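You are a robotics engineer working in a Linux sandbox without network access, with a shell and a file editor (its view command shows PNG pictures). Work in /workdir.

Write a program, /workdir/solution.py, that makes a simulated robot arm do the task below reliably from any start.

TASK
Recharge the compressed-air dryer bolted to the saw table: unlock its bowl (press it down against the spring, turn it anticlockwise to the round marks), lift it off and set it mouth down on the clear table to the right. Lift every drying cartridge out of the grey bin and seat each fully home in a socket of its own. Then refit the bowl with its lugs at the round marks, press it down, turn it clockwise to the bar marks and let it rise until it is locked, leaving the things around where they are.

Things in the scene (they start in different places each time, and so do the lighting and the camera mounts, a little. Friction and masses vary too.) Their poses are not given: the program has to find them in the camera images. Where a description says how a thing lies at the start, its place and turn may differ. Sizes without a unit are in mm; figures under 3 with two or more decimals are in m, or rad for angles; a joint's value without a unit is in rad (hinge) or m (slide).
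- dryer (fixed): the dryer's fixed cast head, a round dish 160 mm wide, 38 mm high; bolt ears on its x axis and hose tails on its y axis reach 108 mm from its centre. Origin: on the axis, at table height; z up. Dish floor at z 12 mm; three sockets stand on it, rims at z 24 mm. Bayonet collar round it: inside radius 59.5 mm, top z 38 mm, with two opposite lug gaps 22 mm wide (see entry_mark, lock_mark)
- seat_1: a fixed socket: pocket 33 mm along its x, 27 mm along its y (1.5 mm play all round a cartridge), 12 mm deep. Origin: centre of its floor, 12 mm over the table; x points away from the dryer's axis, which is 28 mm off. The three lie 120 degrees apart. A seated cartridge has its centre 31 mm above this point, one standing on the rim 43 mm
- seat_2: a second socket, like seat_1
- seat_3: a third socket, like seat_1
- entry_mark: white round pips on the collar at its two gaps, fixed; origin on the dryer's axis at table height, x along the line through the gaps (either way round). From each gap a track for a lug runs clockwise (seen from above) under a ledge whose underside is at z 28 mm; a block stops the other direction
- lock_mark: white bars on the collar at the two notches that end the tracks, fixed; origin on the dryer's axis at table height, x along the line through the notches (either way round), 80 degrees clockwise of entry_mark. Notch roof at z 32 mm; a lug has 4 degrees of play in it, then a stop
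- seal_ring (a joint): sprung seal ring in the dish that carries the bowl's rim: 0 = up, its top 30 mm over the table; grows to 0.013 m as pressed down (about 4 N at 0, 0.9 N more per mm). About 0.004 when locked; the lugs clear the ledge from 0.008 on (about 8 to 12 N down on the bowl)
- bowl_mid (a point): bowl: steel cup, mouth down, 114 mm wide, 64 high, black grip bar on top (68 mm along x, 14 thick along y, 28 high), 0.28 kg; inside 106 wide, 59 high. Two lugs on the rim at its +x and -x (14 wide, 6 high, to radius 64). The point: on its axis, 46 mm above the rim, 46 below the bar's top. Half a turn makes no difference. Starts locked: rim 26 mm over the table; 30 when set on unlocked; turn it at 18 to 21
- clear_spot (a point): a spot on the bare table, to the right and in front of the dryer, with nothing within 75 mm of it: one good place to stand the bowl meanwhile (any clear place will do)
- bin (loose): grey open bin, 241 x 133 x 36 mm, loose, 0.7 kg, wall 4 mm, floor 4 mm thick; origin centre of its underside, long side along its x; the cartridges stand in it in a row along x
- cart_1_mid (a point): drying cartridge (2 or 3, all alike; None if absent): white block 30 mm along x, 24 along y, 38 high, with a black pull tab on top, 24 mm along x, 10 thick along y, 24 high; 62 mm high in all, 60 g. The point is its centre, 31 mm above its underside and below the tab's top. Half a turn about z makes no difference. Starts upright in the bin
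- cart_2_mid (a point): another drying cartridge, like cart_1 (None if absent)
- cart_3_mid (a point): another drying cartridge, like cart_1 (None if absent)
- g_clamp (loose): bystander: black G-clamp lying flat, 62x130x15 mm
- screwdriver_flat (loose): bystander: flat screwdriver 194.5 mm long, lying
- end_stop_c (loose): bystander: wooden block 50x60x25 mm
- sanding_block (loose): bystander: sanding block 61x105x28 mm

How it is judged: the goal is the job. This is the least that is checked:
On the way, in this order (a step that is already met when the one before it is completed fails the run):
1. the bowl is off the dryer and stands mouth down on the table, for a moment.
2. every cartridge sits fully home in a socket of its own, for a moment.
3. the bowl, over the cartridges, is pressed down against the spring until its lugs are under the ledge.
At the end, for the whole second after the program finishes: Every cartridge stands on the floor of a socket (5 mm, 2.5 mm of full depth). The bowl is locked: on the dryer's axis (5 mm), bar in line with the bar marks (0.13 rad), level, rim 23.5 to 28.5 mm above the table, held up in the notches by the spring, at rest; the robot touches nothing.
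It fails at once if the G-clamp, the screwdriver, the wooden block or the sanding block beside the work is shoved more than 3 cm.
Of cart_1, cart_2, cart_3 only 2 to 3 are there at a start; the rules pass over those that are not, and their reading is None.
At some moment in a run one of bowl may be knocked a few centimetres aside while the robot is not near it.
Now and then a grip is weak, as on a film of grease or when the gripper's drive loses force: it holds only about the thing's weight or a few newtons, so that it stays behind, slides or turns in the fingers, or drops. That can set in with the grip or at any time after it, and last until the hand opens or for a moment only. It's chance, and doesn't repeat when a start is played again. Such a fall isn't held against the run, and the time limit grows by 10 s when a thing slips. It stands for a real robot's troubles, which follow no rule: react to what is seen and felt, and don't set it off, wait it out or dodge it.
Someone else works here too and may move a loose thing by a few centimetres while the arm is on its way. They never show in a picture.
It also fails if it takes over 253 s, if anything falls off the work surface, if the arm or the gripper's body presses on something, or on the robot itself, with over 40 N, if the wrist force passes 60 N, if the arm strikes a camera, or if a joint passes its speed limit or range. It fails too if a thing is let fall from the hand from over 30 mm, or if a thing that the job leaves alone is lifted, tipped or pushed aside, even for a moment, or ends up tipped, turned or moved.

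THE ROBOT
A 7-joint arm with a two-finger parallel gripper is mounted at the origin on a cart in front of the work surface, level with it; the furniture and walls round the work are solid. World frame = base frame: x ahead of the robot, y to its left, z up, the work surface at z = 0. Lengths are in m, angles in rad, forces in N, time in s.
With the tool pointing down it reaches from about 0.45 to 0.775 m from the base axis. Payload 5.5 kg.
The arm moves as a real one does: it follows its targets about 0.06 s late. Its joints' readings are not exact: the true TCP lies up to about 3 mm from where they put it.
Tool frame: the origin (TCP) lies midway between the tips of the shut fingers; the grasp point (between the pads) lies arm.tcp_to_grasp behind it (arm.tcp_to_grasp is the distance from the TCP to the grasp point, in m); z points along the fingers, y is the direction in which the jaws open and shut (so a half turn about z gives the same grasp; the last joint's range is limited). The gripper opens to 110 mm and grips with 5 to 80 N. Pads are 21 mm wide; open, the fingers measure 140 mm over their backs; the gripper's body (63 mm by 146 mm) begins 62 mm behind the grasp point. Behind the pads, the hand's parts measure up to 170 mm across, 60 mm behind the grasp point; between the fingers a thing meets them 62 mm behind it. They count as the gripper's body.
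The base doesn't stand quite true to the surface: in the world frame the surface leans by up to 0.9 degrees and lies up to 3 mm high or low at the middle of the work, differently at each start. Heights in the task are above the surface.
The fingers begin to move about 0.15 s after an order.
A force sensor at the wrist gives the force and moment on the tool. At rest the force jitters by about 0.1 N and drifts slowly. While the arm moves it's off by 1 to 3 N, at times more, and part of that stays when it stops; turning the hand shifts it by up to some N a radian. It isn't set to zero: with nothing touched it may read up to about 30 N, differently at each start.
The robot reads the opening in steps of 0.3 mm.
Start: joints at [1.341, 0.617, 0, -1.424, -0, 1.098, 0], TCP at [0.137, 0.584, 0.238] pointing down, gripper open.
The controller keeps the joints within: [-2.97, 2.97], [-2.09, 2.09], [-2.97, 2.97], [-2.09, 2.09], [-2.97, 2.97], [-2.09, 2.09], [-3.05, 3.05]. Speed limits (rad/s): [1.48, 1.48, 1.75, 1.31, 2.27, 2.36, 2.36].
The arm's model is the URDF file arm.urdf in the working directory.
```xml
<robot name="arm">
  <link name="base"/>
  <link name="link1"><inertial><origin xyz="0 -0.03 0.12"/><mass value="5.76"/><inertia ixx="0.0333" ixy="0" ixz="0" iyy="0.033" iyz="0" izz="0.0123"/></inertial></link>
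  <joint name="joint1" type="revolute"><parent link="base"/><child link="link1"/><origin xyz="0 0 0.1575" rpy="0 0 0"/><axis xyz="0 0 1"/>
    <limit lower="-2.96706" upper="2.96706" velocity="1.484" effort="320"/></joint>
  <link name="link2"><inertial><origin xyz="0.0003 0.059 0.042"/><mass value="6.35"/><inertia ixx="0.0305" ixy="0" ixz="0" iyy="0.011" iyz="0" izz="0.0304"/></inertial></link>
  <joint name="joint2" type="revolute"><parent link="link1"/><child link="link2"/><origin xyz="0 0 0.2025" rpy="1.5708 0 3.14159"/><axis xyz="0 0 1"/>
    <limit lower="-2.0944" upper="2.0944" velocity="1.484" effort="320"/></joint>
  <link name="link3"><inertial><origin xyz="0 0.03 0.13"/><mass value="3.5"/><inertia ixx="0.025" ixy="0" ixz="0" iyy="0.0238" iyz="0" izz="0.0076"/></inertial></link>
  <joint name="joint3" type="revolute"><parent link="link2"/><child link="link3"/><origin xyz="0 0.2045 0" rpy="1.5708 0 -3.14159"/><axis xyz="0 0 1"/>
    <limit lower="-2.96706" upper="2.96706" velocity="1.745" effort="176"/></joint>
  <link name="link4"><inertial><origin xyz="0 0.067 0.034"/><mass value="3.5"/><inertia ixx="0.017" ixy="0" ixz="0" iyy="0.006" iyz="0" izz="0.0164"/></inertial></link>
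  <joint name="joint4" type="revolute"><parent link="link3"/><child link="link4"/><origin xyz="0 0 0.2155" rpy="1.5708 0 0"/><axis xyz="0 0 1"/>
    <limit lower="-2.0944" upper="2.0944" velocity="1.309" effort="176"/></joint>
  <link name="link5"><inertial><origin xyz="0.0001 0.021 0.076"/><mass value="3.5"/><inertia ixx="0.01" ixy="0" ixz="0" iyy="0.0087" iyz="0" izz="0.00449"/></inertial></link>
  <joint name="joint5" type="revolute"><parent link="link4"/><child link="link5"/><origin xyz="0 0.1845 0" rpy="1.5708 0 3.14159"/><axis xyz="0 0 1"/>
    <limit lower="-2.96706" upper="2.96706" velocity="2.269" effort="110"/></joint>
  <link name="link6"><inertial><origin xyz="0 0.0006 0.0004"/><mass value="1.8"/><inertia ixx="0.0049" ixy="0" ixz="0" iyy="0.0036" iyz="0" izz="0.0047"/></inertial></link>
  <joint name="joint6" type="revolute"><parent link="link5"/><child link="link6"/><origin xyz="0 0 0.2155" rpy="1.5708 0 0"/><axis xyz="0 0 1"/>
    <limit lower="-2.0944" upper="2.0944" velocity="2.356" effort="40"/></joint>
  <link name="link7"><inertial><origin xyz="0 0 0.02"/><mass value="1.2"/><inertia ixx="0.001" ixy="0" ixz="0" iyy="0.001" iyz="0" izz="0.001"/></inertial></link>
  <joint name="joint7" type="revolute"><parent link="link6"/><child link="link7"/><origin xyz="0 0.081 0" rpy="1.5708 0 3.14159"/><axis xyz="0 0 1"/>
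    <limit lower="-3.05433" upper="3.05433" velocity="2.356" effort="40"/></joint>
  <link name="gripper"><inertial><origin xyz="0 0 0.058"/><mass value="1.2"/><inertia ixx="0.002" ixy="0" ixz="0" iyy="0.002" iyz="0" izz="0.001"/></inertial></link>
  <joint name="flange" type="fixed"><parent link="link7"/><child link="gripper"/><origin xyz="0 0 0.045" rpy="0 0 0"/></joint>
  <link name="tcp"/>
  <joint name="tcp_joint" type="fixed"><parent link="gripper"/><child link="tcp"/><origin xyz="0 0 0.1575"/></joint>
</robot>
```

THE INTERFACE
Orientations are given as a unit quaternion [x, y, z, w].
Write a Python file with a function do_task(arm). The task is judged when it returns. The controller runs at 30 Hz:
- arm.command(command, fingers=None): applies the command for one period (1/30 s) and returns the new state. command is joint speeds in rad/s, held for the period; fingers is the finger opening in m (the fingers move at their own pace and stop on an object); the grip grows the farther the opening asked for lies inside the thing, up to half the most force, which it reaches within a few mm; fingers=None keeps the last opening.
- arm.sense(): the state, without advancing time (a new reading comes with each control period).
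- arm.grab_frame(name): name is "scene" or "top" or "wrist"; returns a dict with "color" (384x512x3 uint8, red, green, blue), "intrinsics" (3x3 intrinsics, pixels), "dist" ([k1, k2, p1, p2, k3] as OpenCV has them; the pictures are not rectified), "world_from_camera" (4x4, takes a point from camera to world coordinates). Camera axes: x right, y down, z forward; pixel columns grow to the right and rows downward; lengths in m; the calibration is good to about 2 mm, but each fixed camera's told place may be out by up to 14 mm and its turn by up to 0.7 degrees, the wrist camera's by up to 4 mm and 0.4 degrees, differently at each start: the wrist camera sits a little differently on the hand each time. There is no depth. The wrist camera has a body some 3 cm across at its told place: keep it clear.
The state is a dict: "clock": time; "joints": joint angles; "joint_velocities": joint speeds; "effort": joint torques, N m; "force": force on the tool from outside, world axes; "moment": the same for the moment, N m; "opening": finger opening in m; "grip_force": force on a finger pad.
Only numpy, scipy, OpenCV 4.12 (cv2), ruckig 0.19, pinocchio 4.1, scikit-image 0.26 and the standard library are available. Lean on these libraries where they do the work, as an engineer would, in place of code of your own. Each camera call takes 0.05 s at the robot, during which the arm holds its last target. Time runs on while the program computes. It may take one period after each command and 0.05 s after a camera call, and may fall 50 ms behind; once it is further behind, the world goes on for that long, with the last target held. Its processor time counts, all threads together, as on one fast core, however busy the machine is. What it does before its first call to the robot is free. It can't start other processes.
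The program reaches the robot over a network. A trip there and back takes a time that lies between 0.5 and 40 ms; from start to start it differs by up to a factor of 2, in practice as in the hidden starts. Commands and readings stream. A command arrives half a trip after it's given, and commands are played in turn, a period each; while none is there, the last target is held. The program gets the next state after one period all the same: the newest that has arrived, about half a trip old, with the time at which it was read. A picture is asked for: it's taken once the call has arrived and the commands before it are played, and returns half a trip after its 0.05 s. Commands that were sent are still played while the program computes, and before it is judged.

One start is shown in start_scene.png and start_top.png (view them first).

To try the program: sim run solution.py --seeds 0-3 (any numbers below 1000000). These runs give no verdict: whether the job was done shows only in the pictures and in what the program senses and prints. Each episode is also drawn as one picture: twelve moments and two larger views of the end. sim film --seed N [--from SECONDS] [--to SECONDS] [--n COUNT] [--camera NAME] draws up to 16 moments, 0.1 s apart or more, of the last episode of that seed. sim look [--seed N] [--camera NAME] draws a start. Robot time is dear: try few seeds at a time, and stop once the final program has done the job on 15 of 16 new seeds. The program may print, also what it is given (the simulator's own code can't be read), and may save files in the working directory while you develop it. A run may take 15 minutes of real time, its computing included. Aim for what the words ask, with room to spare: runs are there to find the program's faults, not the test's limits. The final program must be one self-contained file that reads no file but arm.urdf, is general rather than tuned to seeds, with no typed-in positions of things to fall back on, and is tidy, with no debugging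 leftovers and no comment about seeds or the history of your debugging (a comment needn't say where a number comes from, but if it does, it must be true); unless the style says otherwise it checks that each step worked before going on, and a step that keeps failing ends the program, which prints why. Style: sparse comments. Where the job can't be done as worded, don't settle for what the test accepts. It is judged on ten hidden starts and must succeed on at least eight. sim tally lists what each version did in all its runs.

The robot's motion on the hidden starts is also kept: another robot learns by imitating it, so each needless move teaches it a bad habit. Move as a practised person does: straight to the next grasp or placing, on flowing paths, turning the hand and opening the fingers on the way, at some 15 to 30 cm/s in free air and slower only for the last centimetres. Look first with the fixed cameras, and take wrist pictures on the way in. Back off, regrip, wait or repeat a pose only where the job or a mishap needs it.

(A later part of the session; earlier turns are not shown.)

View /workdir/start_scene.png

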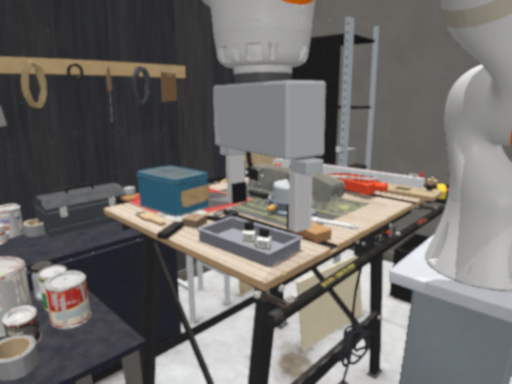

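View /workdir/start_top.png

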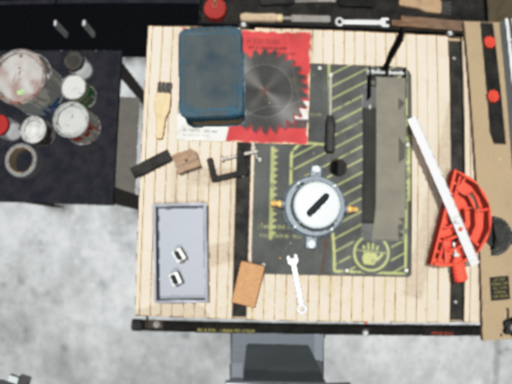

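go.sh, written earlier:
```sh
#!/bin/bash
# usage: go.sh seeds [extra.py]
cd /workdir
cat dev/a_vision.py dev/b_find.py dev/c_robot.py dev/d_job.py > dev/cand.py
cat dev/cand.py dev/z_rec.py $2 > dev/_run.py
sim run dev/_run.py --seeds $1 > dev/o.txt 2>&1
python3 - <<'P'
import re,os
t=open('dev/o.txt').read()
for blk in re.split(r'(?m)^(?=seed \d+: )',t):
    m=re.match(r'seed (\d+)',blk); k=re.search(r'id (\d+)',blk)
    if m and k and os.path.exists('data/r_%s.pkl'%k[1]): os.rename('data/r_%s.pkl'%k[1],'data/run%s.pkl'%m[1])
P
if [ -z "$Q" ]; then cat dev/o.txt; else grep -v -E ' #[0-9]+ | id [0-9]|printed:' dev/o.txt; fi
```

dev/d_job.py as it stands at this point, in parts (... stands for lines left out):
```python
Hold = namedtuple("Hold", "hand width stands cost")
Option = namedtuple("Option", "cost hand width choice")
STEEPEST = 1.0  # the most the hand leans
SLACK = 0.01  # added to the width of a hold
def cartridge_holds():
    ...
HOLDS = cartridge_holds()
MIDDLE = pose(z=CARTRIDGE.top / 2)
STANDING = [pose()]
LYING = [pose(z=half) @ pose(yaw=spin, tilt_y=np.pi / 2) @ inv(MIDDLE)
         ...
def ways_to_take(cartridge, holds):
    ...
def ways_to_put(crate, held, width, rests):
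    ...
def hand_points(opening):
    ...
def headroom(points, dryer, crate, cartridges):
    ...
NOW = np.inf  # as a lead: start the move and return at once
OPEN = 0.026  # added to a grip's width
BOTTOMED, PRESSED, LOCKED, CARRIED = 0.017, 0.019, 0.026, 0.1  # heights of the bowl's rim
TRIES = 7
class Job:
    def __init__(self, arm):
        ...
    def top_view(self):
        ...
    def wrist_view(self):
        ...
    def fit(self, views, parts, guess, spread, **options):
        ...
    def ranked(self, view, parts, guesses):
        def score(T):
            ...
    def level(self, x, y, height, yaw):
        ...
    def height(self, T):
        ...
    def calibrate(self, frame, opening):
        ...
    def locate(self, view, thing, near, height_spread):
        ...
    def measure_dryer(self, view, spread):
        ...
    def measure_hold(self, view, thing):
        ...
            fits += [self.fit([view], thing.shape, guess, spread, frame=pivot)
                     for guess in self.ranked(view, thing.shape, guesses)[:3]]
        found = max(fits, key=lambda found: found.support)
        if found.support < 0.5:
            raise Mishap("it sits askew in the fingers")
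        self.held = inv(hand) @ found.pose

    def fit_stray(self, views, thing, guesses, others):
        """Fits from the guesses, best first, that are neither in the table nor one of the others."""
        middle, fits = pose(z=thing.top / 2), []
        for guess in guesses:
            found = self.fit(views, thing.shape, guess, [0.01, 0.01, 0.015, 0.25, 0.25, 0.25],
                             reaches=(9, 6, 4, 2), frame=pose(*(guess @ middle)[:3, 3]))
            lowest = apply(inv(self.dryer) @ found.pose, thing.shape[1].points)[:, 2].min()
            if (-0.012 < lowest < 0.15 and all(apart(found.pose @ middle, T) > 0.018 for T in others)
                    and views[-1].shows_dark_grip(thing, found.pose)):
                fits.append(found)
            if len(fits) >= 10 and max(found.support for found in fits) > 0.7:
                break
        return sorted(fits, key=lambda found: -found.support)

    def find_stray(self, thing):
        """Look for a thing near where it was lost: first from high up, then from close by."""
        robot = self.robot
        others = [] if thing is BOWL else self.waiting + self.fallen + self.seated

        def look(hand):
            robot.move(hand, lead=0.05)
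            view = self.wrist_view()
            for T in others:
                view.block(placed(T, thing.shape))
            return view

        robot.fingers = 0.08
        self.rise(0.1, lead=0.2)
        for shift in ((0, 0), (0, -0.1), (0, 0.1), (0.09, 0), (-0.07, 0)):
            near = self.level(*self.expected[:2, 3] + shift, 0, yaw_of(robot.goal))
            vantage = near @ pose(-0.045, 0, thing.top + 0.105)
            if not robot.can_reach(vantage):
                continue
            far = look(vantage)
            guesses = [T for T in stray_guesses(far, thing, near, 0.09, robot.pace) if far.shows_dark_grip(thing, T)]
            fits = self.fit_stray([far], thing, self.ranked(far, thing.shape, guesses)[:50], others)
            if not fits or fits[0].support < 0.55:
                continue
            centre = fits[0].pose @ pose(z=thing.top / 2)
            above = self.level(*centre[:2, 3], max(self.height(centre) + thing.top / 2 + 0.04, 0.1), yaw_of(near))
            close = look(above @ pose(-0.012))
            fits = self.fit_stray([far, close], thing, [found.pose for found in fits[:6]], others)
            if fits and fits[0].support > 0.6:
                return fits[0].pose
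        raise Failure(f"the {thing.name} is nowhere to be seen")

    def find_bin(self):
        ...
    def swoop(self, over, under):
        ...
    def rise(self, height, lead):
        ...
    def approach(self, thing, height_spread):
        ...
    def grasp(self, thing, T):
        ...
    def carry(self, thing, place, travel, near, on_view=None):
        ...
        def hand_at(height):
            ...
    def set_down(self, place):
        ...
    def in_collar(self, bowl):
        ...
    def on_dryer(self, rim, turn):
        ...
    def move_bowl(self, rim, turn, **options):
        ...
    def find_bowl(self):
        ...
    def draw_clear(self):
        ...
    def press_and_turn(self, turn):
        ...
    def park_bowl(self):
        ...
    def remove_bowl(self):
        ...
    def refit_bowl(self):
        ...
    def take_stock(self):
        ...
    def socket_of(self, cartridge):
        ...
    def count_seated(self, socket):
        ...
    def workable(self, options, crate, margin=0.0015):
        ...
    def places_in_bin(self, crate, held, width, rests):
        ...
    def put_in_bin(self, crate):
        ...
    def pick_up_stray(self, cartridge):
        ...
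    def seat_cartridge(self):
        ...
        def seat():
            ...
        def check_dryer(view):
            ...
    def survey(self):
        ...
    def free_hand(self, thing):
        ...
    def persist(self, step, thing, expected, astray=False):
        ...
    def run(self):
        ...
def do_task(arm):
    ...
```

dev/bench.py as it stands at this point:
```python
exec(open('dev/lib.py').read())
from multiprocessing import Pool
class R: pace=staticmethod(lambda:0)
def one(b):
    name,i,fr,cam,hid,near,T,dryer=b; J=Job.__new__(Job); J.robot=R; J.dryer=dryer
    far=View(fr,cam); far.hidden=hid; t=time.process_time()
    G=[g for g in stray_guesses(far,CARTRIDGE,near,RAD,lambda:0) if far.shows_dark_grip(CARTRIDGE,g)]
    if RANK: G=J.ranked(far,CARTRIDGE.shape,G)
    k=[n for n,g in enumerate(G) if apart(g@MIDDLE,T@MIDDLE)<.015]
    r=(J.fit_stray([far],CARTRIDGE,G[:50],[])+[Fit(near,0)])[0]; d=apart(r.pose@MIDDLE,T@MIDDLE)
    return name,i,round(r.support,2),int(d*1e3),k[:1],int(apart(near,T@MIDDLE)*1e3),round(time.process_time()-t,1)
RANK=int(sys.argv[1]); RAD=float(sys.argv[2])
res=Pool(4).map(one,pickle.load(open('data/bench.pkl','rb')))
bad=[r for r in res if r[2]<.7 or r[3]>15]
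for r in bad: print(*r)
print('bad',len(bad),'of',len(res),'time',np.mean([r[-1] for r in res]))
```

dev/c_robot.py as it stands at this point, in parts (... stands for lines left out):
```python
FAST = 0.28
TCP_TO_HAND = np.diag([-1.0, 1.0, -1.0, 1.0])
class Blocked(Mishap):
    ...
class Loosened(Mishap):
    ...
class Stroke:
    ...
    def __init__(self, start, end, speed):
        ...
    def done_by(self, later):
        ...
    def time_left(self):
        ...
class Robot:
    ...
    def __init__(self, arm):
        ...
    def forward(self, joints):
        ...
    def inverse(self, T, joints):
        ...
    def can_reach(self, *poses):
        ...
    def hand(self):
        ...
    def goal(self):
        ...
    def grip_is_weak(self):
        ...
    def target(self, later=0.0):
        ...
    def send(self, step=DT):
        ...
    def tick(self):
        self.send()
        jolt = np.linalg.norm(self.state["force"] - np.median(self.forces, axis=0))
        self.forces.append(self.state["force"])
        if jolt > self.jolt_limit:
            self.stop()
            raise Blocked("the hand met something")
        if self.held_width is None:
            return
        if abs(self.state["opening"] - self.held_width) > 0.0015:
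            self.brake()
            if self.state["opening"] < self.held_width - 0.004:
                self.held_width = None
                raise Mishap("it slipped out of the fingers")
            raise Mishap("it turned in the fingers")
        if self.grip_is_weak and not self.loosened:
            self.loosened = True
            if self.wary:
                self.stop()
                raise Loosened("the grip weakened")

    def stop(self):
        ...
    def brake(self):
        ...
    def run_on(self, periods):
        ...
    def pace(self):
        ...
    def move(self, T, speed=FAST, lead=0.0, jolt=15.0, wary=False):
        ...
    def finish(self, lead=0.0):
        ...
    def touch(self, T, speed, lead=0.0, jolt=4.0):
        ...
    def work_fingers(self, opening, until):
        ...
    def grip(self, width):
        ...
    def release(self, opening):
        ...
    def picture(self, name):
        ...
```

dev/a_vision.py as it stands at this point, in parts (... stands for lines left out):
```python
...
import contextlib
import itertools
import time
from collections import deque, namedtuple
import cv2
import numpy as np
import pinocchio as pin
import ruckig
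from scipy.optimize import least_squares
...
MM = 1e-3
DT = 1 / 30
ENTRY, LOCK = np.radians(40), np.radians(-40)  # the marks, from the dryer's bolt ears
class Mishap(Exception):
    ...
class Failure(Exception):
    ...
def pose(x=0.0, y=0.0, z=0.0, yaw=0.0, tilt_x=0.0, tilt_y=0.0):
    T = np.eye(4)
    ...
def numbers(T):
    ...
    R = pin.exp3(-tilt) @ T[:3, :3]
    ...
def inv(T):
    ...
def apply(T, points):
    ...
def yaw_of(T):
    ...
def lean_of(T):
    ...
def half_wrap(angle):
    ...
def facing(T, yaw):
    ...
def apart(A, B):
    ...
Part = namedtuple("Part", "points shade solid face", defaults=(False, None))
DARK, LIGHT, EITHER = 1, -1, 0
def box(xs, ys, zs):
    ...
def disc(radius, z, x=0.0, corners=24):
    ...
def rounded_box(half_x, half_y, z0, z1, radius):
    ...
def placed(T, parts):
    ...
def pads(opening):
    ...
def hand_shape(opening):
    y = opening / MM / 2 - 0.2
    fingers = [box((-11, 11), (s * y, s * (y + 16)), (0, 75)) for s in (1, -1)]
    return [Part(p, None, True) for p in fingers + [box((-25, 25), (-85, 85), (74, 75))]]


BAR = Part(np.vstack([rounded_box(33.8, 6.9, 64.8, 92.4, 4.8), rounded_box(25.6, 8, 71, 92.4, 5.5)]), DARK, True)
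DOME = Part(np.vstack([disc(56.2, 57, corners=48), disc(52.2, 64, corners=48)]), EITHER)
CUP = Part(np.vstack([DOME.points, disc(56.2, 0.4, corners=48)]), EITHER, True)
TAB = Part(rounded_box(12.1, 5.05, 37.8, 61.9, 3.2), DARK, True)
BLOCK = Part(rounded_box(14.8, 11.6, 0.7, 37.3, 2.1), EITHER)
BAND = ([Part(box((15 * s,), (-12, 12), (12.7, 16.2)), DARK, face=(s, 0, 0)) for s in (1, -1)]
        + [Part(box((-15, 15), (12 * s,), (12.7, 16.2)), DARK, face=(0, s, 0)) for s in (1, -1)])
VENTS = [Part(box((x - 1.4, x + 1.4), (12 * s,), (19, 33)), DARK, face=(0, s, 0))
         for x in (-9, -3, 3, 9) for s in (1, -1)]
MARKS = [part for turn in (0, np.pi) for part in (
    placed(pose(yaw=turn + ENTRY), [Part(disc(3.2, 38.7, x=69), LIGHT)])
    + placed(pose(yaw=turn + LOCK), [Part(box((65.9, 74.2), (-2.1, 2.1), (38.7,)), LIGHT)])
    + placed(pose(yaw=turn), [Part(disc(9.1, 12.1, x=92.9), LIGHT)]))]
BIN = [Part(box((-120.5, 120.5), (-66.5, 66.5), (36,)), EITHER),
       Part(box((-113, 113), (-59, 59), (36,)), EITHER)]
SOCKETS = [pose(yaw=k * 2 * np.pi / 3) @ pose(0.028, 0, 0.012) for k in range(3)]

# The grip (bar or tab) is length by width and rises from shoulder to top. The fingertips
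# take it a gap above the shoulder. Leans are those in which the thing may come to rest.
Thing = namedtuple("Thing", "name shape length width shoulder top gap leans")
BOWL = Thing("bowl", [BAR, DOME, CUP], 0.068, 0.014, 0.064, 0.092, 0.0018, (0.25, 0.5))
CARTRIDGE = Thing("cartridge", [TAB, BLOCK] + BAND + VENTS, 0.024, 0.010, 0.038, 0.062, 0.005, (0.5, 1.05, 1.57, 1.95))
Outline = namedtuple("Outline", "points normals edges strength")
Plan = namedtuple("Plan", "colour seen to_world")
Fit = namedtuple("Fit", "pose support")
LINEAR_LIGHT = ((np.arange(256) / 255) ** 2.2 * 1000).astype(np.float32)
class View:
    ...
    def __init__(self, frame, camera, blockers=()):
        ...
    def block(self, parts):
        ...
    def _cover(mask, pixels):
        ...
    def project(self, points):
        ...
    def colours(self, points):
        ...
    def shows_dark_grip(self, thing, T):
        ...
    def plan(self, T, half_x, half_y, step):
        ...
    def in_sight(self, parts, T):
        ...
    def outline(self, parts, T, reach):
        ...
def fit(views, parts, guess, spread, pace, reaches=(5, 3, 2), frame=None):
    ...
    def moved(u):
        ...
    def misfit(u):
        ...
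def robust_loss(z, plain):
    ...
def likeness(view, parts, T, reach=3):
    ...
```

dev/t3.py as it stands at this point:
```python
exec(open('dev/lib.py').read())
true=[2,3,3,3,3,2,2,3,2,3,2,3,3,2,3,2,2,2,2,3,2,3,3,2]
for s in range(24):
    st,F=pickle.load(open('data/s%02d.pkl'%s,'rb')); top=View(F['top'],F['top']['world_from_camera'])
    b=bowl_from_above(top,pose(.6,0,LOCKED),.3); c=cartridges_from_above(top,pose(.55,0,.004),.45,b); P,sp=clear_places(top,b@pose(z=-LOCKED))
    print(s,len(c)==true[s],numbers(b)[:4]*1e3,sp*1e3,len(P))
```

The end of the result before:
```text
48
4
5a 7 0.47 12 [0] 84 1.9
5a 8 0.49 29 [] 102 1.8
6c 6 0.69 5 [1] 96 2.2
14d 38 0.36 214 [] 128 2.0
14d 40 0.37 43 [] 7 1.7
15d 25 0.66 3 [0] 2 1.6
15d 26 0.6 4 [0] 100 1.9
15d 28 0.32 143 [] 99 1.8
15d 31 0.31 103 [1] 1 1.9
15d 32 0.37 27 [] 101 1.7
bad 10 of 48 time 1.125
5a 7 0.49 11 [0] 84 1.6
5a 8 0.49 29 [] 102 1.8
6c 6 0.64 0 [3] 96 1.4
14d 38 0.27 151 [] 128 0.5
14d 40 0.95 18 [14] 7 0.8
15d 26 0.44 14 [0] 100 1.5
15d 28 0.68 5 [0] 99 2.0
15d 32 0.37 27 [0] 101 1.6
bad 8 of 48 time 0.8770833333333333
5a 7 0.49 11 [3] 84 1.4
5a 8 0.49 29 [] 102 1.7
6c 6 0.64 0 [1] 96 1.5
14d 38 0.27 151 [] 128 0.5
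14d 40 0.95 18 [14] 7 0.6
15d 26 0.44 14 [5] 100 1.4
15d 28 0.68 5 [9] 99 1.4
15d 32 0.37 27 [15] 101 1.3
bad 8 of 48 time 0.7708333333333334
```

```bash
cd /workdir; cat > /tmp/e.py <<'E'
exec(open('dev/ed.py').read())
rep('b_find',"[:80]]","[:40]]")
rep('d_job',"self.ranked(far, thing.shape, guesses)[:50], others)","guesses, others)",
"        for shift in ((0, 0), (0, -0.1), (0, 0.1), (0.09, 0), (-0.07, 0)):\n",
"        for shift in np.vstack([(0, 0), disc(100, 0, corners=6)[:, 1::-1] * (1, -1)]):\n")
E
python3 /tmp/e.py; sed -i 's/G\[:50\]/G/' dev/bench.py; python3 dev/bench.py 0 .09; python3 - <<'E'
exec(open('dev/lib.py').read())
print(np.vstack([(0, 0), disc(100, 0, corners=6)[:, 1::-1] * (1, -1)])*1e3)
class R: pace=staticmethod(lambda:0)
for s in (10,11,12):
    F,L,fits,info=load(s); J=Job.__new__(Job); J.robot=R; J.dryer=info['dryer']; first={}
    for f in fits:
        if f['who']=='fit_stray' and len(f['views'])==1: first.setdefault(f['views'][0][0],f)
    for i,f in first.items():
        far=views_of(F,f)[0]; near=far.camera@inv(info['mount'])@pose(.045,0,-.197); t=time.process_time()
        G=[g for g in stray_guesses(far,BOWL,near,.09,lambda:0) if far.shows_dark_grip(BOWL,g)]
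        for GG in (G,[g for g in G if lean_of(g)>.1]):
            r=(J.fit_stray([far],BOWL,GG,[])+[Fit(near,0)])[0]; print(s,i,len(GG),'%.2f'%r.support,numbers(r.pose)*1e3,time.process_time()-t)
E
cat dev/d_job.py
```

```text
5a 7 0.47 8 [3] 84 1.1
5a 8 0.49 29 [] 102 1.1
6c 6 0.64 0 [1] 96 1.1
14d 26 0.69 4 [0] 60 1.0
14d 38 0 128 [] 128 0.4
14d 40 0.95 18 [14] 7 0.7
15d 26 0.39 29 [5] 100 0.9
15d 28 0.68 5 [9] 99 1.3
15d 32 0.37 27 [15] 101 1.0
bad 9 of 48 time 0.6854166666666667
[[   0.     0. ]
 [   0.  -100. ]
 [  86.6  -50. ]
 [  86.6   50. ]
 [   0.   100. ]
 [ -86.6   50. ]
 [ -86.6  -50. ]]
10 4 43 0.97 [ 408.8 -252.     3.   665.7    3.8    9. ] 0.9077748720000001
10 4 37 0.97 [ 408.8 -252.     3.   665.7    3.8    9. ] 1.124369869
10 17 43 0.92 [605.4 -24.2  31.2 648.4  12.1  -3.6] 0.8832630880000001
10 17 37 0.92 [605.4 -24.2  31.2 648.4  12.1  -3.6] 1.1589435030000002
11 18 42 0.88 [  430.6  -203.5    -2.5 -2925.9    -4.3    -5.8] 0.9211233249999999
11 18 35 0.74 [ 433.1 -202.9   -1.   224.8   -0.8  -44.4] 1.355774706
12 18 42 0.92 [  520.4   -90.7     0.8 -2827.3    -4.5   -21.1] 0.8838907130000004
12 18 34 0.91 [520.3 -90.7   0.8 313.7  -4.5 -21. ] 1.143917075


# ---------------------------------------------------------------- picking up what has fallen

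# A hold is the hand's pose in the cartridge's frame. One that stands lets it be set down upright.
Hold = namedtuple("Hold", "hand width stands cost")
Option = namedtuple("Option", "cost hand width choice")
STEEPEST = 1.0  # the most the hand leans
SLACK = 0.01  # added to the width of a hold


def cartridge_holds():
    """Ways to take a cartridge: upright by its tab (at no cost), across tab or block, or end to end."""
    flat, edgewise, endwise = pose(), pose(yaw=np.pi / 2), pose(tilt_x=np.pi / 2)
    grips = [(0.052, flat, 0.010), (0.052, edgewise, 0.024), (0.031, endwise, 0.062)]
    grips += [(z, jaws, width) for z in (0.01, 0.019, 0.028) for jaws, width in ((flat, 0.024), (edgewise, 0.03))]
    holds = [Hold(pose(z=CARTRIDGE.shoulder + CARTRIDGE.gap, yaw=turn), CARTRIDGE.width, True, 0)
             for turn in (0, np.pi)]
    for (z, jaws, width), lean, turn, depth in itertools.product(
            grips, np.radians(np.arange(5, 360, 10)), (0, np.pi), (0.008, 0.002, -0.004)):
        hand = pose(z=z) @ jaws @ pose(tilt_y=lean) @ pose(z=-depth, yaw=turn)
        slant, camera_above = lean_of(hand), hand[2, 0] > 0
        if (z > 0.05 and depth > 0 and slant < 1.6) or (z < 0.05 and slant > 0.7):
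            stands = z > 0.025 and slant < (STEEPEST if camera_above else 0.65)
            cost = 10 + 2 * slant if stands else 25 + 60 * abs(z - 0.022)
            holds.append(Hold(hand, width, stands, cost - 400 * depth))
    return holds


HOLDS = cartridge_holds()
MIDDLE = pose(z=CARTRIDGE.top / 2)
STANDING = [pose()]
LYING = [pose(z=half) @ pose(yaw=spin, tilt_y=np.pi / 2) @ inv(MIDDLE)
         for spin, half in zip(np.arange(4) * np.pi / 2, (0.015, 0.012) * 2)]


def ways_to_take(cartridge, holds):
    hands = [(cartridge @ hold.hand, hold) for hold in holds]
    return [Option(hold.cost + 3 * lean_of(hand) + abs(yaw_of(hand)), hand, hold.width, hold)
            for hand, hold in hands if lean_of(hand) < STEEPEST]


def ways_to_put(crate, held, width, rests):
    options = []
    for rest in (rest for rest in rests if lean_of(rest @ inv(held)) < STEEPEST + 0.03):
        for x, y, yaw in itertools.product(np.arange(-3, 4) * 0.025, (-0.025, 0, 0.025), np.arange(12) * np.pi / 6):
            place = crate @ pose(x, y, 0.004, yaw) @ rest
            hand = place @ inv(held)
            if np.linalg.norm(place[:2, 3]) > 0.46:
                options.append(Option(3 * lean_of(hand) + abs(yaw_of(hand)) + 20 * np.hypot(x, y), hand, width, place))
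    return options


def hand_points(opening):
    """Points on the fingers, and on the gripper's body and the camera."""
    y = opening / MM / 2 + np.array([0, 7.5, 15])
    return (box((-11, -4, 4, 11), np.r_[y, -y], np.arange(0, 72, 7)),
            np.vstack([box(np.linspace(-32, 32, 5), np.linspace(-85, 85, 18), (72,)),
                       box((55, 75, 95), (-25, -9, 9, 25), (117, 150))]))


def headroom(points, dryer, crate, cartridges):
    """How far the lowest of the points is above the table and the things on it."""
    x, y, z = apply(inv(dryer), points).T
    radius, x, y = np.hypot(x, y), abs(x), abs(y)
    ground = np.select([radius < 0.048, radius < 0.058, radius < 0.082, (x < 0.014) & (y < 0.11),
                        (x < 0.11) & (y < 0.016)], [0.024, 0.03, 0.039, 0.032, 0.02], 0)
    rooms = [z - ground]
    x, y, z = apply(inv(crate), points).T
    outside = np.maximum(abs(x) - 0.117, abs(y) - 0.063)
    rooms.append(z - np.select([abs(outside) < 0.006, outside < 0], [0.036, 0.004], -1))
    for T in cartridges:
        x, y, z = apply(inv(T), points).T
        rooms.append(z - np.select([(abs(x) < 0.015) & (abs(y) < 0.008), (abs(x) < 0.018) & (abs(y) < 0.015)],
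                                   [0.062, 0.038], -1))
    return np.min(rooms)


# ---------------------------------------------------------------- the job

NOW = np.inf  # as a lead: start the move and return at once
OPEN = 0.026  # added to a grip's width
BOTTOMED, PRESSED, LOCKED, CARRIED = 0.017, 0.019, 0.026, 0.1  # heights of the bowl's rim
TRIES = 7


class Job:
    def __init__(self, arm):
        self.robot = Robot(arm)
        self.told_mount = self.mount = None  # the wrist camera on the hand
        self.top_shift = np.eye(4)  # the top camera's error
        self.dryer = self.bowl = self.spot = self.clear = None
        self.waiting, self.fallen, self.seated, self.free_sockets = [], [], [], []
        self.bin_place = self.bin_top = self.approach_view = None
        self.expected = None  # where the thing being worked on should stand
        self.astray = False  # whether it may instead lie anyhow near there
        self.held = None  # its pose in the hand's frame
        self.attempt = 0

    # ---- seeing

    def top_view(self):
        frame = self.robot.picture("top")
        return View(frame, self.top_shift @ frame["world_from_camera"])

    def wrist_view(self):
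        frame = self.robot.picture("wrist")
        hand = frame["world_from_camera"] @ inv(self.told_mount)
        return View(frame, hand @ self.mount, placed(hand, hand_shape(self.robot.state["opening"])))

    def fit(self, views, parts, guess, spread, **options):
        return fit(views, parts, guess, np.array(spread), self.robot.pace, **options)

    def ranked(self, view, parts, guesses):
        def score(T):
            self.robot.pace()
            return -likeness(view, parts, T)
        return sorted(guesses, key=score)

    def level(self, x, y, height, yaw):
        """The pose that stands square on the table's plane, this high above it."""
        normal, centre = self.dryer[:3, 2], self.dryer[:3, 3]
        z = centre[2] - normal[:2] @ (np.array([x, y]) - centre[:2]) / normal[2]
        return pose(x, y, z + height, yaw, *numbers(self.dryer)[4:])

    def height(self, T):
        return (inv(self.dryer) @ T)[2, 3]

    def calibrate(self, frame, opening):
        """Find how the wrist camera really sits, from the finger pads in its picture."""
        view, shape = View(frame, self.told_mount), pads(opening)
        shifts = np.arange(-4, 5, 2) * MM
        guess = self.ranked(view, shape, [pose(x, y) for x in shifts for y in shifts])[0]
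        found = self.fit([view], shape, guess, [0.003] * 3 + [0.004] * 3,
                         reaches=(8, 5, 3, 2), frame=pose(*self.told_mount[:3, 3]))
        if found.support < 0.6:
            raise Failure("the wrist camera does not show the finger pads")
        self.mount = inv(found.pose) @ self.told_mount

    def locate(self, view, thing, near, height_spread):
        """The upright thing nearest to where it is expected, or None."""
        for guess in sorted(find_grips(view, thing, near, 0.07), key=lambda T: apart(T, near))[:3]:
            guess = self.ranked(view, thing.shape, [guess @ pose(yaw=turn) for turn in (0, -0.25, 0.25)])[0]
            found = self.fit([view], thing.shape, guess, [0.006, 0.006, height_spread, 0.15, 0.002, 0.002],
                             reaches=(7, 4, 2))
            if found.support > 0.55:
                return facing(found.pose, yaw_of(near))
        return None

    def measure_dryer(self, view, spread):
        guess = self.ranked(view, MARKS, [self.dryer @ pose(yaw=turn) for turn in np.arange(-2, 3) * spread[3]])[0]
        found = self.fit([view], MARKS, guess, spread)
        if found.support < 0.5:
            return False
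        self.dryer = found.pose
        return True

    def measure_hold(self, view, thing):
        """Update where the thing sits in the fingers, in which it may have slid or swung."""
        hand = view.camera @ inv(self.mount)
        pivot = hand @ pose(z=0.01)
        slid, self.robot.loosened = self.robot.loosened, self.robot.grip_is_weak
        spread = [0.0015, 0.0002, 0.001, 0.003, 0.003, 0.008]
        fits = [] if slid else [self.fit([view], thing.shape, hand @ self.held, spread, frame=pivot)]
        if slid or fits[0].support < 0.65:
            slides = np.arange(0.002, thing.top - thing.shoulder - 0.002, 0.0025) + thing.shoulder
            guesses = [pivot @ pose(tilt_y=swing) @ pose(self.held[0, 3], 0, -0.01 - slide)
                       for slide in slides for swing in np.arange(-6, 7) * 0.07]
            spread = [0.003, 0.0002, 0.003, 0.003, 0.003, 0.06]
            fits += [self.fit([view], thing.shape, guess, spread, frame=pivot)
                     for guess in self.ranked(view, thing.shape, guesses)[:3]]
        found = max(fits, key=lambda found: found.support)
        if found.support < 0.5:
            raise Mishap("it sits askew in the fingers")
        self.held = inv(hand) @ found.pose

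    def fit_stray(self, views, thing, guesses, others):
        """Fits from the guesses, best first, that are neither in the table nor one of the others."""
        middle, fits = pose(z=thing.top / 2), []
        for guess in guesses:
            found = self.fit(views, thing.shape, guess, [0.01, 0.01, 0.015, 0.25, 0.25, 0.25],
                             reaches=(9, 6, 4, 2), frame=pose(*(guess @ middle)[:3, 3]))
            lowest = apply(inv(self.dryer) @ found.pose, thing.shape[1].points)[:, 2].min()
            if (-0.012 < lowest < 0.15 and all(apart(found.pose @ middle, T) > 0.018 for T in others)
                    and views[-1].shows_dark_grip(thing, found.pose)):
                fits.append(found)
            if len(fits) >= 10 and max(found.support for found in fits) > 0.7:
                break
        return sorted(fits, key=lambda found: -found.support)

    def find_stray(self, thing):
        """Look for a thing near where it was lost: first from high up, then from close by."""
        robot = self.robot
        others = [] if thing is BOWL else self.waiting + self.fallen + self.seated

        def look(hand):
            robot.move(hand, lead=0.05)
            view = self.wrist_view()
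            for T in others:
                view.block(placed(T, thing.shape))
            return view

        robot.fingers = 0.08
        self.rise(0.1, lead=0.2)
        for shift in np.vstack([(0, 0), disc(100, 0, corners=6)[:, 1::-1] * (1, -1)]):
            near = self.level(*self.expected[:2, 3] + shift, 0, yaw_of(robot.goal))
            vantage = near @ pose(-0.045, 0, thing.top + 0.105)
            if not robot.can_reach(vantage):
                continue
            far = look(vantage)
            guesses = [T for T in stray_guesses(far, thing, near, 0.09, robot.pace) if far.shows_dark_grip(thing, T)]
            fits = self.fit_stray([far], thing, guesses, others)
            if not fits or fits[0].support < 0.55:
                continue
            centre = fits[0].pose @ pose(z=thing.top / 2)
            above = self.level(*centre[:2, 3], max(self.height(centre) + thing.top / 2 + 0.04, 0.1), yaw_of(near))
            close = look(above @ pose(-0.012))
            fits = self.fit_stray([far, close], thing, [found.pose for found in fits[:6]], others)
            if fits and fits[0].support > 0.6:
                return fits[0].pose
        raise Failure(f"the {thing.name} is nowhere to be seen")

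    def find_bin(self):
        """The bin's pose, from the latest pictures of it by the top and the wrist camera."""
        rough = bin_from_above(self.bin_top, self.bin_place)
        fits = [self.fit([self.approach_view], BIN, rough @ pose(x, y), [0.003, 0.003, 0.0005, 0.02, 0.001, 0.001])
                for x, y in itertools.product((-0.005, 0, 0.005), repeat=2)]
        return max(fits, key=lambda found: found.support).pose

    # ---- moving

    def swoop(self, over, under):
        """Fly to one pose, round the corner towards one below it, and take a picture on the way."""
        self.robot.move(over, lead=0.35)
        self.robot.move(under, speed=0.08, lead=NOW)
        self.robot.run_on(7)
        return self.wrist_view()

    def rise(self, height, lead):
        """Take the fingertips straight up to this height."""
        goal = self.robot.goal
        if self.height(goal) < height:
            self.robot.move(pose(*self.dryer[:3, 2] * (height - self.height(goal))) @ goal, lead=lead)

    def approach(self, thing, height_spread):
        """Come down over the expected thing and return its pose."""
        guess = self.expected
        self.robot.fingers = thing.width + OPEN
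        self.approach_view = self.swoop(guess @ pose(z=thing.top + 0.055), guess @ pose(z=thing.top + 0.016))
        found = self.locate(self.approach_view, thing, guess, height_spread)
        if found is not None and apart(found, guess) > 0.03:
            self.expected = found
            self.robot.move(found @ pose(z=thing.top + 0.02), lead=0.12)
            self.approach_view = self.wrist_view()
            found = self.locate(self.approach_view, thing, found, height_spread)
        if found is None:
            self.astray = True
            raise Mishap("it is not where it was")
        return found

    def grasp(self, thing, T):
        """Take the thing at T by its grip."""
        robot = self.robot
        self.expected, self.held = T, pose(z=-thing.shoulder - thing.gap)
        robot.fingers = thing.width + OPEN
        if apart(robot.goal, T) > 0.007 or abs(yaw_of(robot.goal) - yaw_of(T)) > 0.2:
            robot.move(T @ pose(z=thing.top + 0.014), lead=0.22)
        robot.move(T @ inv(self.held), speed=0.1, lead=0.1, jolt=8)
        robot.grip(thing.width)

    def carry(self, thing, place, travel, near, on_view=None):
        """Lift the held thing, fly it over place() and bring it down until it is near above that."""
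        robot = self.robot

        def hand_at(height):
            return place() @ pose(z=height) @ inv(self.held)

        self.rise(self.height(hand_at(travel)), lead=0.4)
        robot.move(hand_at(travel), lead=0.35)
        view = self.swoop(robot.goal, robot.goal if robot.loosened else hand_at(max(near + 0.035, travel - 0.04)))
        for _ in range(3):
            self.measure_hold(view, thing)
            if on_view:
                on_view(view)
            if robot.grip_is_weak or not robot.loosened:  # else it has slid again since the picture
                with contextlib.suppress(Loosened):
                    if apart(robot.goal, hand_at(0)) > 0.004:
                        robot.move(hand_at((inv(place()) @ robot.goal @ self.held)[2, 3]), lead=0.1, wary=True)
                    return robot.move(hand_at(near), speed=0.1, lead=0.12, jolt=8, wary=True)
            view = self.wrist_view()
        raise Mishap("it keeps sliding in the fingers")

    def set_down(self, place):
        """Lower the held thing the last millimetres on to place, and let go."""
        robot = self.robot
        if not robot.touch(place @ pose(z=-0.025) @ inv(self.held), 0.008) and not robot.loosened:
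            raise Mishap("it did not meet the table")
        robot.release(robot.held_width + 0.014)

    # ---- the bowl

    def in_collar(self, bowl):
        return apart(bowl, self.dryer) < 0.005 and self.height(bowl) < 0.034 and lean_of(bowl) < 0.06

    def on_dryer(self, rim, turn):
        return self.dryer @ pose(z=rim, yaw=turn)

    def move_bowl(self, rim, turn, **options):
        self.robot.move(self.on_dryer(rim, turn) @ inv(self.held), **options)

    def find_bowl(self):
        found = self.find_stray(BOWL) if self.astray else self.approach(BOWL, 0.003)
        if lean_of(found) > 0.75:
            raise Failure("the bowl has fallen on its side")
        self.bowl = facing(found, yaw_of(self.dryer) if self.in_collar(found) else yaw_of(self.robot.goal))

    def draw_clear(self):
        """A knock may have left the bowl under something that overhangs: slide it out before lifting."""
        ways = self.clear - self.bowl[:2, 3]
        way = min(ways, key=np.linalg.norm)
        if self.height(self.bowl) < 0.008 and 0.008 < np.linalg.norm(way) < 0.06:
            self.robot.move(pose(*way, 0.012) @ self.robot.goal, speed=0.1, lead=0.2, jolt=8)

    def press_and_turn(self, turn):
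        robot = self.robot
        start = yaw_of(inv(self.dryer) @ robot.goal)
        if not robot.loosened:
            with contextlib.suppress(Loosened):
                self.move_bowl(PRESSED, start, speed=0.025, lead=0.1, jolt=12, wary=True)
        if robot.loosened:  # it may have slid, so feel for the end of the spring's travel
            robot.touch(robot.goal @ pose(z=-0.03), 0.008, jolt=7)
            self.held[2, 3] = BOTTOMED - self.height(robot.goal)
            self.move_bowl(PRESSED, start, speed=0.02, jolt=np.inf)
        self.move_bowl(PRESSED, turn, lead=0.05, jolt=12)

    def park_bowl(self):
        place = self.level(*self.spot, 0, yaw_of(self.robot.goal))
        self.carry(BOWL, lambda: place, CARRIED, 0.005)
        self.set_down(place)
        self.bowl = self.expected = place

    def remove_bowl(self):
        if self.attempt:
            self.find_bowl()
        if np.linalg.norm(self.bowl[:2, 3] - self.spot) > 0.03 or lean_of(self.bowl) > 0.04:
            self.grasp(BOWL, self.bowl)
            if self.in_collar(self.bowl) and abs(yaw_of(self.bowl) - yaw_of(self.dryer) - ENTRY) > 0.06:
                self.press_and_turn(ENTRY)
                self.move_bowl(0.025, ENTRY, speed=0.012, lead=0.15, jolt=6)
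            self.park_bowl()
            if self.robot.loosened:
                raise Mishap("it may have slid as it was set down")

    def refit_bowl(self):
        robot = self.robot
        self.find_bowl()
        self.grasp(BOWL, self.bowl)
        if not self.in_collar(self.bowl):
            self.draw_clear()
            self.carry(BOWL, lambda: self.on_dryer(0, ENTRY), CARRIED, 0.042)
            self.move_bowl(0.035, ENTRY, speed=0.012, lead=0.2, jolt=5)
        self.press_and_turn(LOCK)
        robot.touch(self.on_dryer(LOCKED - 0.0015, LOCK) @ inv(self.held), 0.012, lead=0.05, jolt=6)
        robot.release(BOWL.width + 0.014)
        self.rise(LOCKED + BOWL.top + 0.04, lead=0)
        bowl = self.locate(self.wrist_view(), BOWL, self.on_dryer(LOCKED, LOCK), 0.004)
        error = None if bowl is None else numbers(inv(self.on_dryer(LOCKED, LOCK)) @ bowl)
        if error is None or np.any(abs(error[:4]) > (0.004, 0.004, 0.0022, 0.09)):
            raise Mishap("it has not locked")

    # ---- the cartridges

    def take_stock(self):
        """While the hand draws back from a placing, see from above what is left to do."""
        top = self.top_view()
        self.rise(self.height(self.robot.goal) + 0.046, lead=NOW)
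        if not self.seated:
            self.free_sockets = find_sockets(top, self.dryer)
        found = cartridges_from_above(top, self.bin_place, 0.17, self.dryer)
        if len(self.waiting) <= len(found) <= len(self.free_sockets) - len(self.fallen):
            self.waiting = found
        if self.waiting or self.fallen:
            self.bin_top = top
        elif (bowl := bowl_from_above(top, self.bowl, 0.09)) is not None:
            self.bowl = bowl
        self.robot.finish(0.28)

    def socket_of(self, cartridge):
        for socket in self.free_sockets:
            error = numbers(inv(self.dryer @ socket) @ cartridge)
            if np.all(abs(error[:3]) < 0.003) and abs(half_wrap(error[3])) < 0.15 and lean_of(cartridge) < 0.1:
                return socket
        return None

    def count_seated(self, socket):
        self.free_sockets = [other for other in self.free_sockets if other is not socket]
        self.seated.append(self.dryer @ socket)

    def workable(self, options, crate, margin=0.0015):
        """The options, cheapest first, whose hand pose is within reach and clear of everything."""
        for option in sorted(options, key=lambda option: option.cost):
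            hand = option.hand
            fingers, body = (apply(hand, points) for points in hand_points(option.width + SLACK))
            sweep = np.vstack([fingers, body, body + 0.02 * hand[:3, 2]])
            if (apply(inv(self.dryer), body)[:, 2].min() > 0.03
                    and headroom(sweep, self.dryer, crate, self.waiting + self.seated) > margin
                    and self.robot.can_reach(pose(z=0.07) @ hand, hand, hand @ pose(z=0.055))):
                yield option

    def places_in_bin(self, crate, held, width, rests):
        options = ways_to_put(crate, held, width, rests)
        others = self.waiting + self.fallen
        return (option.choice for option in self.workable(
            [o for o in options if all(apart(o.choice @ MIDDLE, T @ MIDDLE) > 0.055 for T in others)], crate))

    def put_in_bin(self, crate):
        """Stand the held cartridge in the bin, or else lay it there so that it can be stood up next."""
        robot = self.robot
        self.rise(0.14, lead=0.05)
        place = next(self.places_in_bin(crate, self.held, robot.held_width, STANDING), None)
        if place is None:
            places = list(itertools.islice(self.places_in_bin(crate, self.held, robot.held_width, LYING), 30))
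            if not places:
                raise Failure("there is no room in the bin to put a cartridge down")
            righting = [hold for hold in HOLDS if hold.stands]
            place = next((T for T in places if any(self.workable(ways_to_take(T, righting), crate, 0.005))), places[0])
        hand = place @ inv(self.held)
        robot.move(pose(z=0.07) @ hand, lead=0.3)
        robot.move(pose(z=0.025 if robot.loosened else 0.008) @ hand, speed=0.1, lead=0.12, jolt=8)
        robot.touch(pose(z=-0.012) @ hand, 0.01)
        robot.release(robot.held_width + SLACK)
        robot.move(robot.goal @ pose(z=0.055), speed=0.15, lead=0.2)
        self.astray = lean_of(place) > 1
        self.expected = place @ MIDDLE if self.astray else facing(place, 0)

    def pick_up_stray(self, cartridge):
        """Take a fallen cartridge by its tab if it stands; else take it anyhow and right it in the bin."""
        robot, crate = self.robot, self.find_bin()
        self.expected = cartridge @ MIDDLE
        options = ways_to_take(cartridge, HOLDS)
        margins = (0.0015, -0.002, -0.006, -0.012)  # where it is tight the fingers feel their way
        option = next(itertools.chain(*(self.workable(options, crate, margin) for margin in margins)), None)
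        if option is None:
            raise Failure("the fingers cannot get at a fallen cartridge")
        hand, by_tab = option.hand, option.choice.cost == 0
        robot.fingers = option.width + SLACK
        robot.move(pose(z=0.015) @ hand @ pose(z=0.055), lead=0.2)
        robot.move(hand @ pose(z=0.04), speed=0.1, lead=0.15)
        robot.move(hand @ pose(z=0.025), speed=0.05, lead=0.15, jolt=5)
        robot.touch(hand, 0.012, jolt=5)
        self.held = pose(z=-CARTRIDGE.shoulder - CARTRIDGE.gap) if by_tab else inv(robot.goal) @ cartridge
        robot.grip(option.width)
        robot.move(pose(z=0.012) @ robot.goal, speed=0.03, lead=0.15, jolt=10)
        if not by_tab:
            self.put_in_bin(crate)

    def seat_cartridge(self):
        robot = self.robot
        for _ in range(4):
            if not self.astray:
                self.grasp(CARTRIDGE, self.approach(CARTRIDGE, 0.0012))
            elif (socket := self.socket_of(cartridge := self.find_stray(CARTRIDGE))) is not None:
                return self.count_seated(socket)
            elif self.waiting and lean_of(cartridge) > 0.5 and apart(cartridge @ MIDDLE, self.dryer) > 0.09:
                return self.fallen.append(cartridge)  # righting it is easier once the bin is empty
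            else:
                self.pick_up_stray(cartridge)
            if robot.held_width is not None:
                break
        else:
            raise Mishap("it will not stand up")

        yaw = yaw_of(robot.goal) / 2
        socket = min(self.free_sockets, key=lambda T: abs(half_wrap(yaw_of(self.dryer @ T) - yaw)))

        def seat():
            return facing(self.dryer @ socket, yaw)

        def check_dryer(view):
            for T in self.seated + [view.camera @ inv(self.mount) @ self.held]:
                view.block(placed(T, CARTRIDGE.shape))
            self.measure_dryer(view, [0.0005, 0.0005, 0.0001, 0.003, 0.003, 0.003])

        self.carry(CARTRIDGE, seat, 0.078, 0.016, check_dryer)
        if not robot.touch(seat() @ pose(z=0.0035) @ inv(self.held), 0.013, lead=0.15):
            robot.touch(seat() @ pose(z=-0.004) @ inv(self.held), 0.007)
        if self.height(robot.goal @ self.held) > 0.021 and not robot.loosened:
            raise Mishap("it does not enter the socket")
        robot.release(CARTRIDGE.width + 0.014)
        view = self.wrist_view()
        found = self.fit([view], CARTRIDGE.shape, seat(), [0.001, 0.001, 0.001, 0.04, 0.005, 0.005])
        if found.support < 0.6 or self.socket_of(found.pose) is None:
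            raise Mishap("it is not fully home")
        self.count_seated(socket)

    # ---- the whole

    def survey(self):
        """Look from above, fly to the bowl and measure the dryer on the way down."""
        robot = self.robot
        top, frame = self.top_view(), robot.picture("wrist")
        self.told_mount, opening = inv(robot.hand) @ frame["world_from_camera"], robot.state["opening"]
        bowl = bowl_from_above(top, pose(0.6, 0, LOCKED), 0.3)
        if bowl is None:
            raise Failure("the bowl is not to be seen")
        self.expected = bowl = facing(bowl, LOCK)
        robot.fingers = BOWL.width + OPEN
        robot.move(bowl @ pose(z=BOWL.top + 0.055), lead=NOW)
        self.calibrate(frame, opening)
        cartridges = cartridges_from_above(top, pose(0.55, 0, 0.004), 0.45, bowl)
        if not cartridges:
            raise Failure("no cartridge is to be seen")
        robot.pace()
        clear, spot = clear_places(top, bowl @ pose(z=-LOCKED))

        self.bowl = self.approach(BOWL, 0.004)
        self.dryer = self.bowl @ pose(z=-LOCKED, yaw=-LOCK)
        self.approach_view.block(placed(self.bowl, [CUP]))
        if not self.measure_dryer(self.approach_view, [0.002, 0.002, 0.001, 0.035, 0.007, 0.007]):
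            raise Failure("the marks on the dryer are not to be seen")
        self.bowl = self.level(*self.bowl[:2, 3], LOCKED, yaw_of(self.bowl))
        shift = (self.bowl - bowl)[:2, 3]
        self.top_shift, self.clear, self.spot, self.bin_top = pose(*shift), clear + shift, spot + shift, top
        top.camera = self.top_shift @ top.camera
        self.waiting = [self.level(*T[:2, 3] + shift, 0.004, yaw_of(T)) for T in cartridges]
        self.bin_place = self.level(*np.mean(self.waiting, axis=0)[:2, 3], 0.004, 0)

    def free_hand(self, thing):
        """After a mishap: put down what is still held, open the fingers and back away."""
        robot = self.robot
        if robot.held_width is not None:
            robot.loosened = True
            robot.run_on(8)
            if thing is CARTRIDGE:
                return self.put_in_bin(self.find_bin())
            if not self.in_collar(robot.goal @ self.held):
                self.park_bowl()
        if apart(robot.goal, self.expected) > 0.025 or self.attempt > 2:
            self.expected, self.astray = robot.goal, True
        self.expected = self.level(*self.expected[:2, 3], self.height(self.expected), yaw_of(robot.goal))
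        robot.release(max(robot.state["opening"], thing.width) + 0.012)
        self.rise(self.height(robot.goal) + 0.03, lead=0.2)

    def persist(self, step, thing, expected, astray=False):
        self.expected, self.astray = expected, astray
        for attempt in range(TRIES):
            self.attempt = attempt
            try:
                if attempt:
                    self.free_hand(thing)
                return step()
            except Mishap as mishap:
                print(f"{self.robot.state['clock']:.1f} s, {thing.name}: {mishap}")
        raise Failure(f"{TRIES} tries with the {thing.name} went wrong")

    def run(self):
        self.survey()
        self.persist(self.remove_bowl, BOWL, self.bowl)
        self.take_stock()
        while self.waiting or self.fallen:
            seated = len(self.seated)
            if self.waiting:
                self.waiting.sort(key=lambda T: apart(T, self.dryer))
                self.persist(self.seat_cartridge, CARTRIDGE, facing(self.waiting.pop(0), 0))
            else:
                self.persist(self.seat_cartridge, CARTRIDGE, self.fallen.pop(0) @ MIDDLE, astray=True)
            if len(self.seated) > seated:
                self.take_stock()
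        if len(self.seated) < 2:
            raise Failure("only one cartridge was to be found")
        self.persist(self.refit_bowl, BOWL, facing(self.bowl, yaw_of(self.dryer) + ENTRY))


def do_task(arm):
    job = Job(arm)
    try:
        job.run()
        print(f"Done: {len(job.seated)} cartridges seated and the bowl locked.")
    except (Failure, Mishap) as reason:
        print(f"Stopped: {reason}.")
```

```bash
cd /workdir; cat > /tmp/e.py <<'E'
exec(open('dev/ed.py').read())
rep('c_robot','''            if self.state["opening"] < self.held_width - 0.004:
                self.held_width = None
                raise Mishap("it slipped out of the fingers")
            raise Mishap("it turned in the fingers")
''','''            if self.state["grip_force"] < 0.5:
                self.held_width = None
                raise Mishap("it slipped out of the fingers")
            self.held_width = self.state["opening"]
            raise Mishap("it turned in the fingers")
''')
rep('d_job',
"        for shift in np.vstack([(0, 0), disc(100, 0, corners=6)[:, 1::-1] * (1, -1)]):\n",
"        for shift in ((0, 0), (0, -0.1), (0.085, -0.05), (0.085, 0.05), (0, 0.1), (-0.085, 0.05), (-0.085, -0.05)):\n",
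"way = min(ways, key=np.linalg.norm)","way = ways[np.linalg.norm(ways, axis=1).argmin()]",
"            if np.all(abs(error[:3]) < 0.003) and abs(half_wrap(error[3])) < 0.15 and lean_of(cartridge) < 0.1:\n",
"            error[3] = half_wrap(error[3])\n            if np.all(abs(error) < (0.003, 0.003, 0.006, 0.15, 0.08, 0.08)):\n",
"self.carry(CARTRIDGE, seat, 0.078,","self.carry(CARTRIDGE, seat, 0.086,",
'''    def seat_cartridge(self):
        robot = self.robot
        for _ in range(4):
            if not self.astray:
                self.grasp(CARTRIDGE, self.approach(CARTRIDGE, 0.0012))
            elif (socket := self.socket_of(cartridge := self.find_stray(CARTRIDGE))) is not None:
                return self.count_seated(socket)
            elif self.waiting and lean_of(cartridge) > 0.5 and apart(cartridge @ MIDDLE, self.dryer) > 0.09:
                return self.fallen.append(cartridge)  # righting it is easier once the bin is empty
            else:
                self.pick_up_stray(cartridge)
            if robot.held_width is not None:
                break
        else:
            raise Mishap("it will not stand up")

        yaw =''','''    def take_cartridge(self):
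        """Take the cartridge by its tab; False if it has fallen into a socket or is left for later."""
        for _ in range(5):
            if not self.astray:
                self.grasp(CARTRIDGE, self.approach(CARTRIDGE, 0.0012))
                return True
            cartridge = self.find_stray(CARTRIDGE)
            if (socket := self.socket_of(cartridge)) is not None:
                self.count_seated(socket)
                return False
            if self.waiting and lean_of(cartridge) > 0.5 and apart(cartridge @ MIDDLE, self.dryer) > 0.09:
                self.fallen.append(cartridge)  # righting it is easier once the bin is empty
                return False
            self.pick_up_stray(cartridge)
            if self.robot.held_width is not None:
                return True
        raise Mishap("it will not stand up")

    def seat_cartridge(self):
        robot = self.robot
        if not self.take_cartridge():
            return
        yaw =''',
'''            if thing is CARTRIDGE:
                return self.put_in_bin(self.find_bin())
''','''            if thing is CARTRIDGE:
                self.put_in_bin(self.find_bin())
                return
''',
'''        options = ways_to_put(crate, held, width, rests)
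        others = self.waiting + self.fallen
        return (option.choice for option in self.workable(
            [o for o in options if all(apart(o.choice @ MIDDLE, T @ MIDDLE) > 0.055 for T in others)], crate))
''','''        options = [option for option in ways_to_put(crate, held, width, rests)
                   if all(apart(option.choice @ MIDDLE, T @ MIDDLE) > 0.055 for T in self.waiting + self.fallen)]
        return (option.choice for option in self.workable(options, crate))
''',
"crate @ pose(x, y, 0.004, yaw)","crate @ pose(x, y, BIN_FLOOR, yaw)","[0.036, 0.004], -1)","[0.036, BIN_FLOOR], -1)",
"pose(0.55, 0, 0.004), 0.45, bowl)","pose(0.6, 0, BIN_FLOOR), 0.45, bowl)",
"+ shift, 0.004, yaw_of(T))","+ shift, BIN_FLOOR, yaw_of(T))","[:2, 3], 0.004, 0)","[:2, 3], BIN_FLOOR, 0)",
"bowl_from_above(top, pose(0.6, 0, LOCKED), 0.3)","bowl_from_above(top, MID_REACH @ pose(z=LOCKED), 0.3)",
"pose(0.6, 0, BIN_FLOOR), 0.45","MID_REACH @ pose(z=BIN_FLOOR), 0.45",
"TRIES = 7\n","MID_REACH = pose(0.6)  # the first search covers the arm's reach around this\nTRIES = 7\n")
rep('a_vision',"SOCKETS = [","BIN_FLOOR = 0.004\nSOCKETS = [")
E
python3 /tmp/e.py; sed -i 's/pose(.55,0,.004)/pose(.6,0,.004)/' dev/t3.py; python3 dev/t3.py | grep -c True; python3 dev/plan.py 1 30 | tail -3; cat dev/[a-d]_*.py | awk 'length>120{print NR": "length}'; Q=1 dev/go.sh 5,18,19
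```

```text
24
5 bin 0 0 [  -63.2   -40.4     4.  -3095. ] the fingers cannot get at a fallen cartridge [] 0s cpu 0.5
22 bin 1 0 [ -91.5  -20.6    4.  1607.8] the fingers cannot get at a fallen cartridge [] 0s cpu 0.4
Counter({(np.str_('table'), 'ok1'): 10, (np.str_('bin'), 'ok1'): 10, (np.str_('table'), 'ok2'): 6, (np.str_('bin'), 'the fingers cannot get at a fallen cartridge'): 2, (np.str_('bin'), 'ok2'): 2})
seed 5: ran (38.87 s)
  peaks (forces smoothed over 0.04 s; joint_speed as a share of its limit): {'wrist_N': 16.98, 'joint_speed': 0.55}; upsets: ['bowl knocked at 20.5 s']
    Done: 2 cartridges seated and the bowl locked.
    end 37.6 weak: []
seed 18: ran (38.14 s, 0.05 s of it while the program computed)
  peaks (forces smoothed over 0.04 s; joint_speed as a share of its limit): {'wrist_N': 21.19, 'joint_speed': 0.55}; upsets: ['bowl knocked at 20.1 s']
    Done: 2 cartridges seated and the bowl locked.
    end 36.8 weak: []
seed 19: ran (57.6 s, 0.22 s of it while the program computed)
  peaks (forces smoothed over 0.04 s; joint_speed as a share of its limit): {'wrist_N': 20.28, 'joint_speed': 0.75}; upsets: ['bowl knocked at 12.1 s']
    32.6 s, cartridge: it does not enter the socket
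    Done: 3 cartridges seated and the bowl locked.
    end 56.3 weak: []
seed 5 drawn, picture: /workdir/pics/film_61_5.png
seed 18 drawn, picture: /workdir/pics/film_61_18.png
seed 19 drawn, picture: /workdir/pics/film_61_19.png
3 run
```

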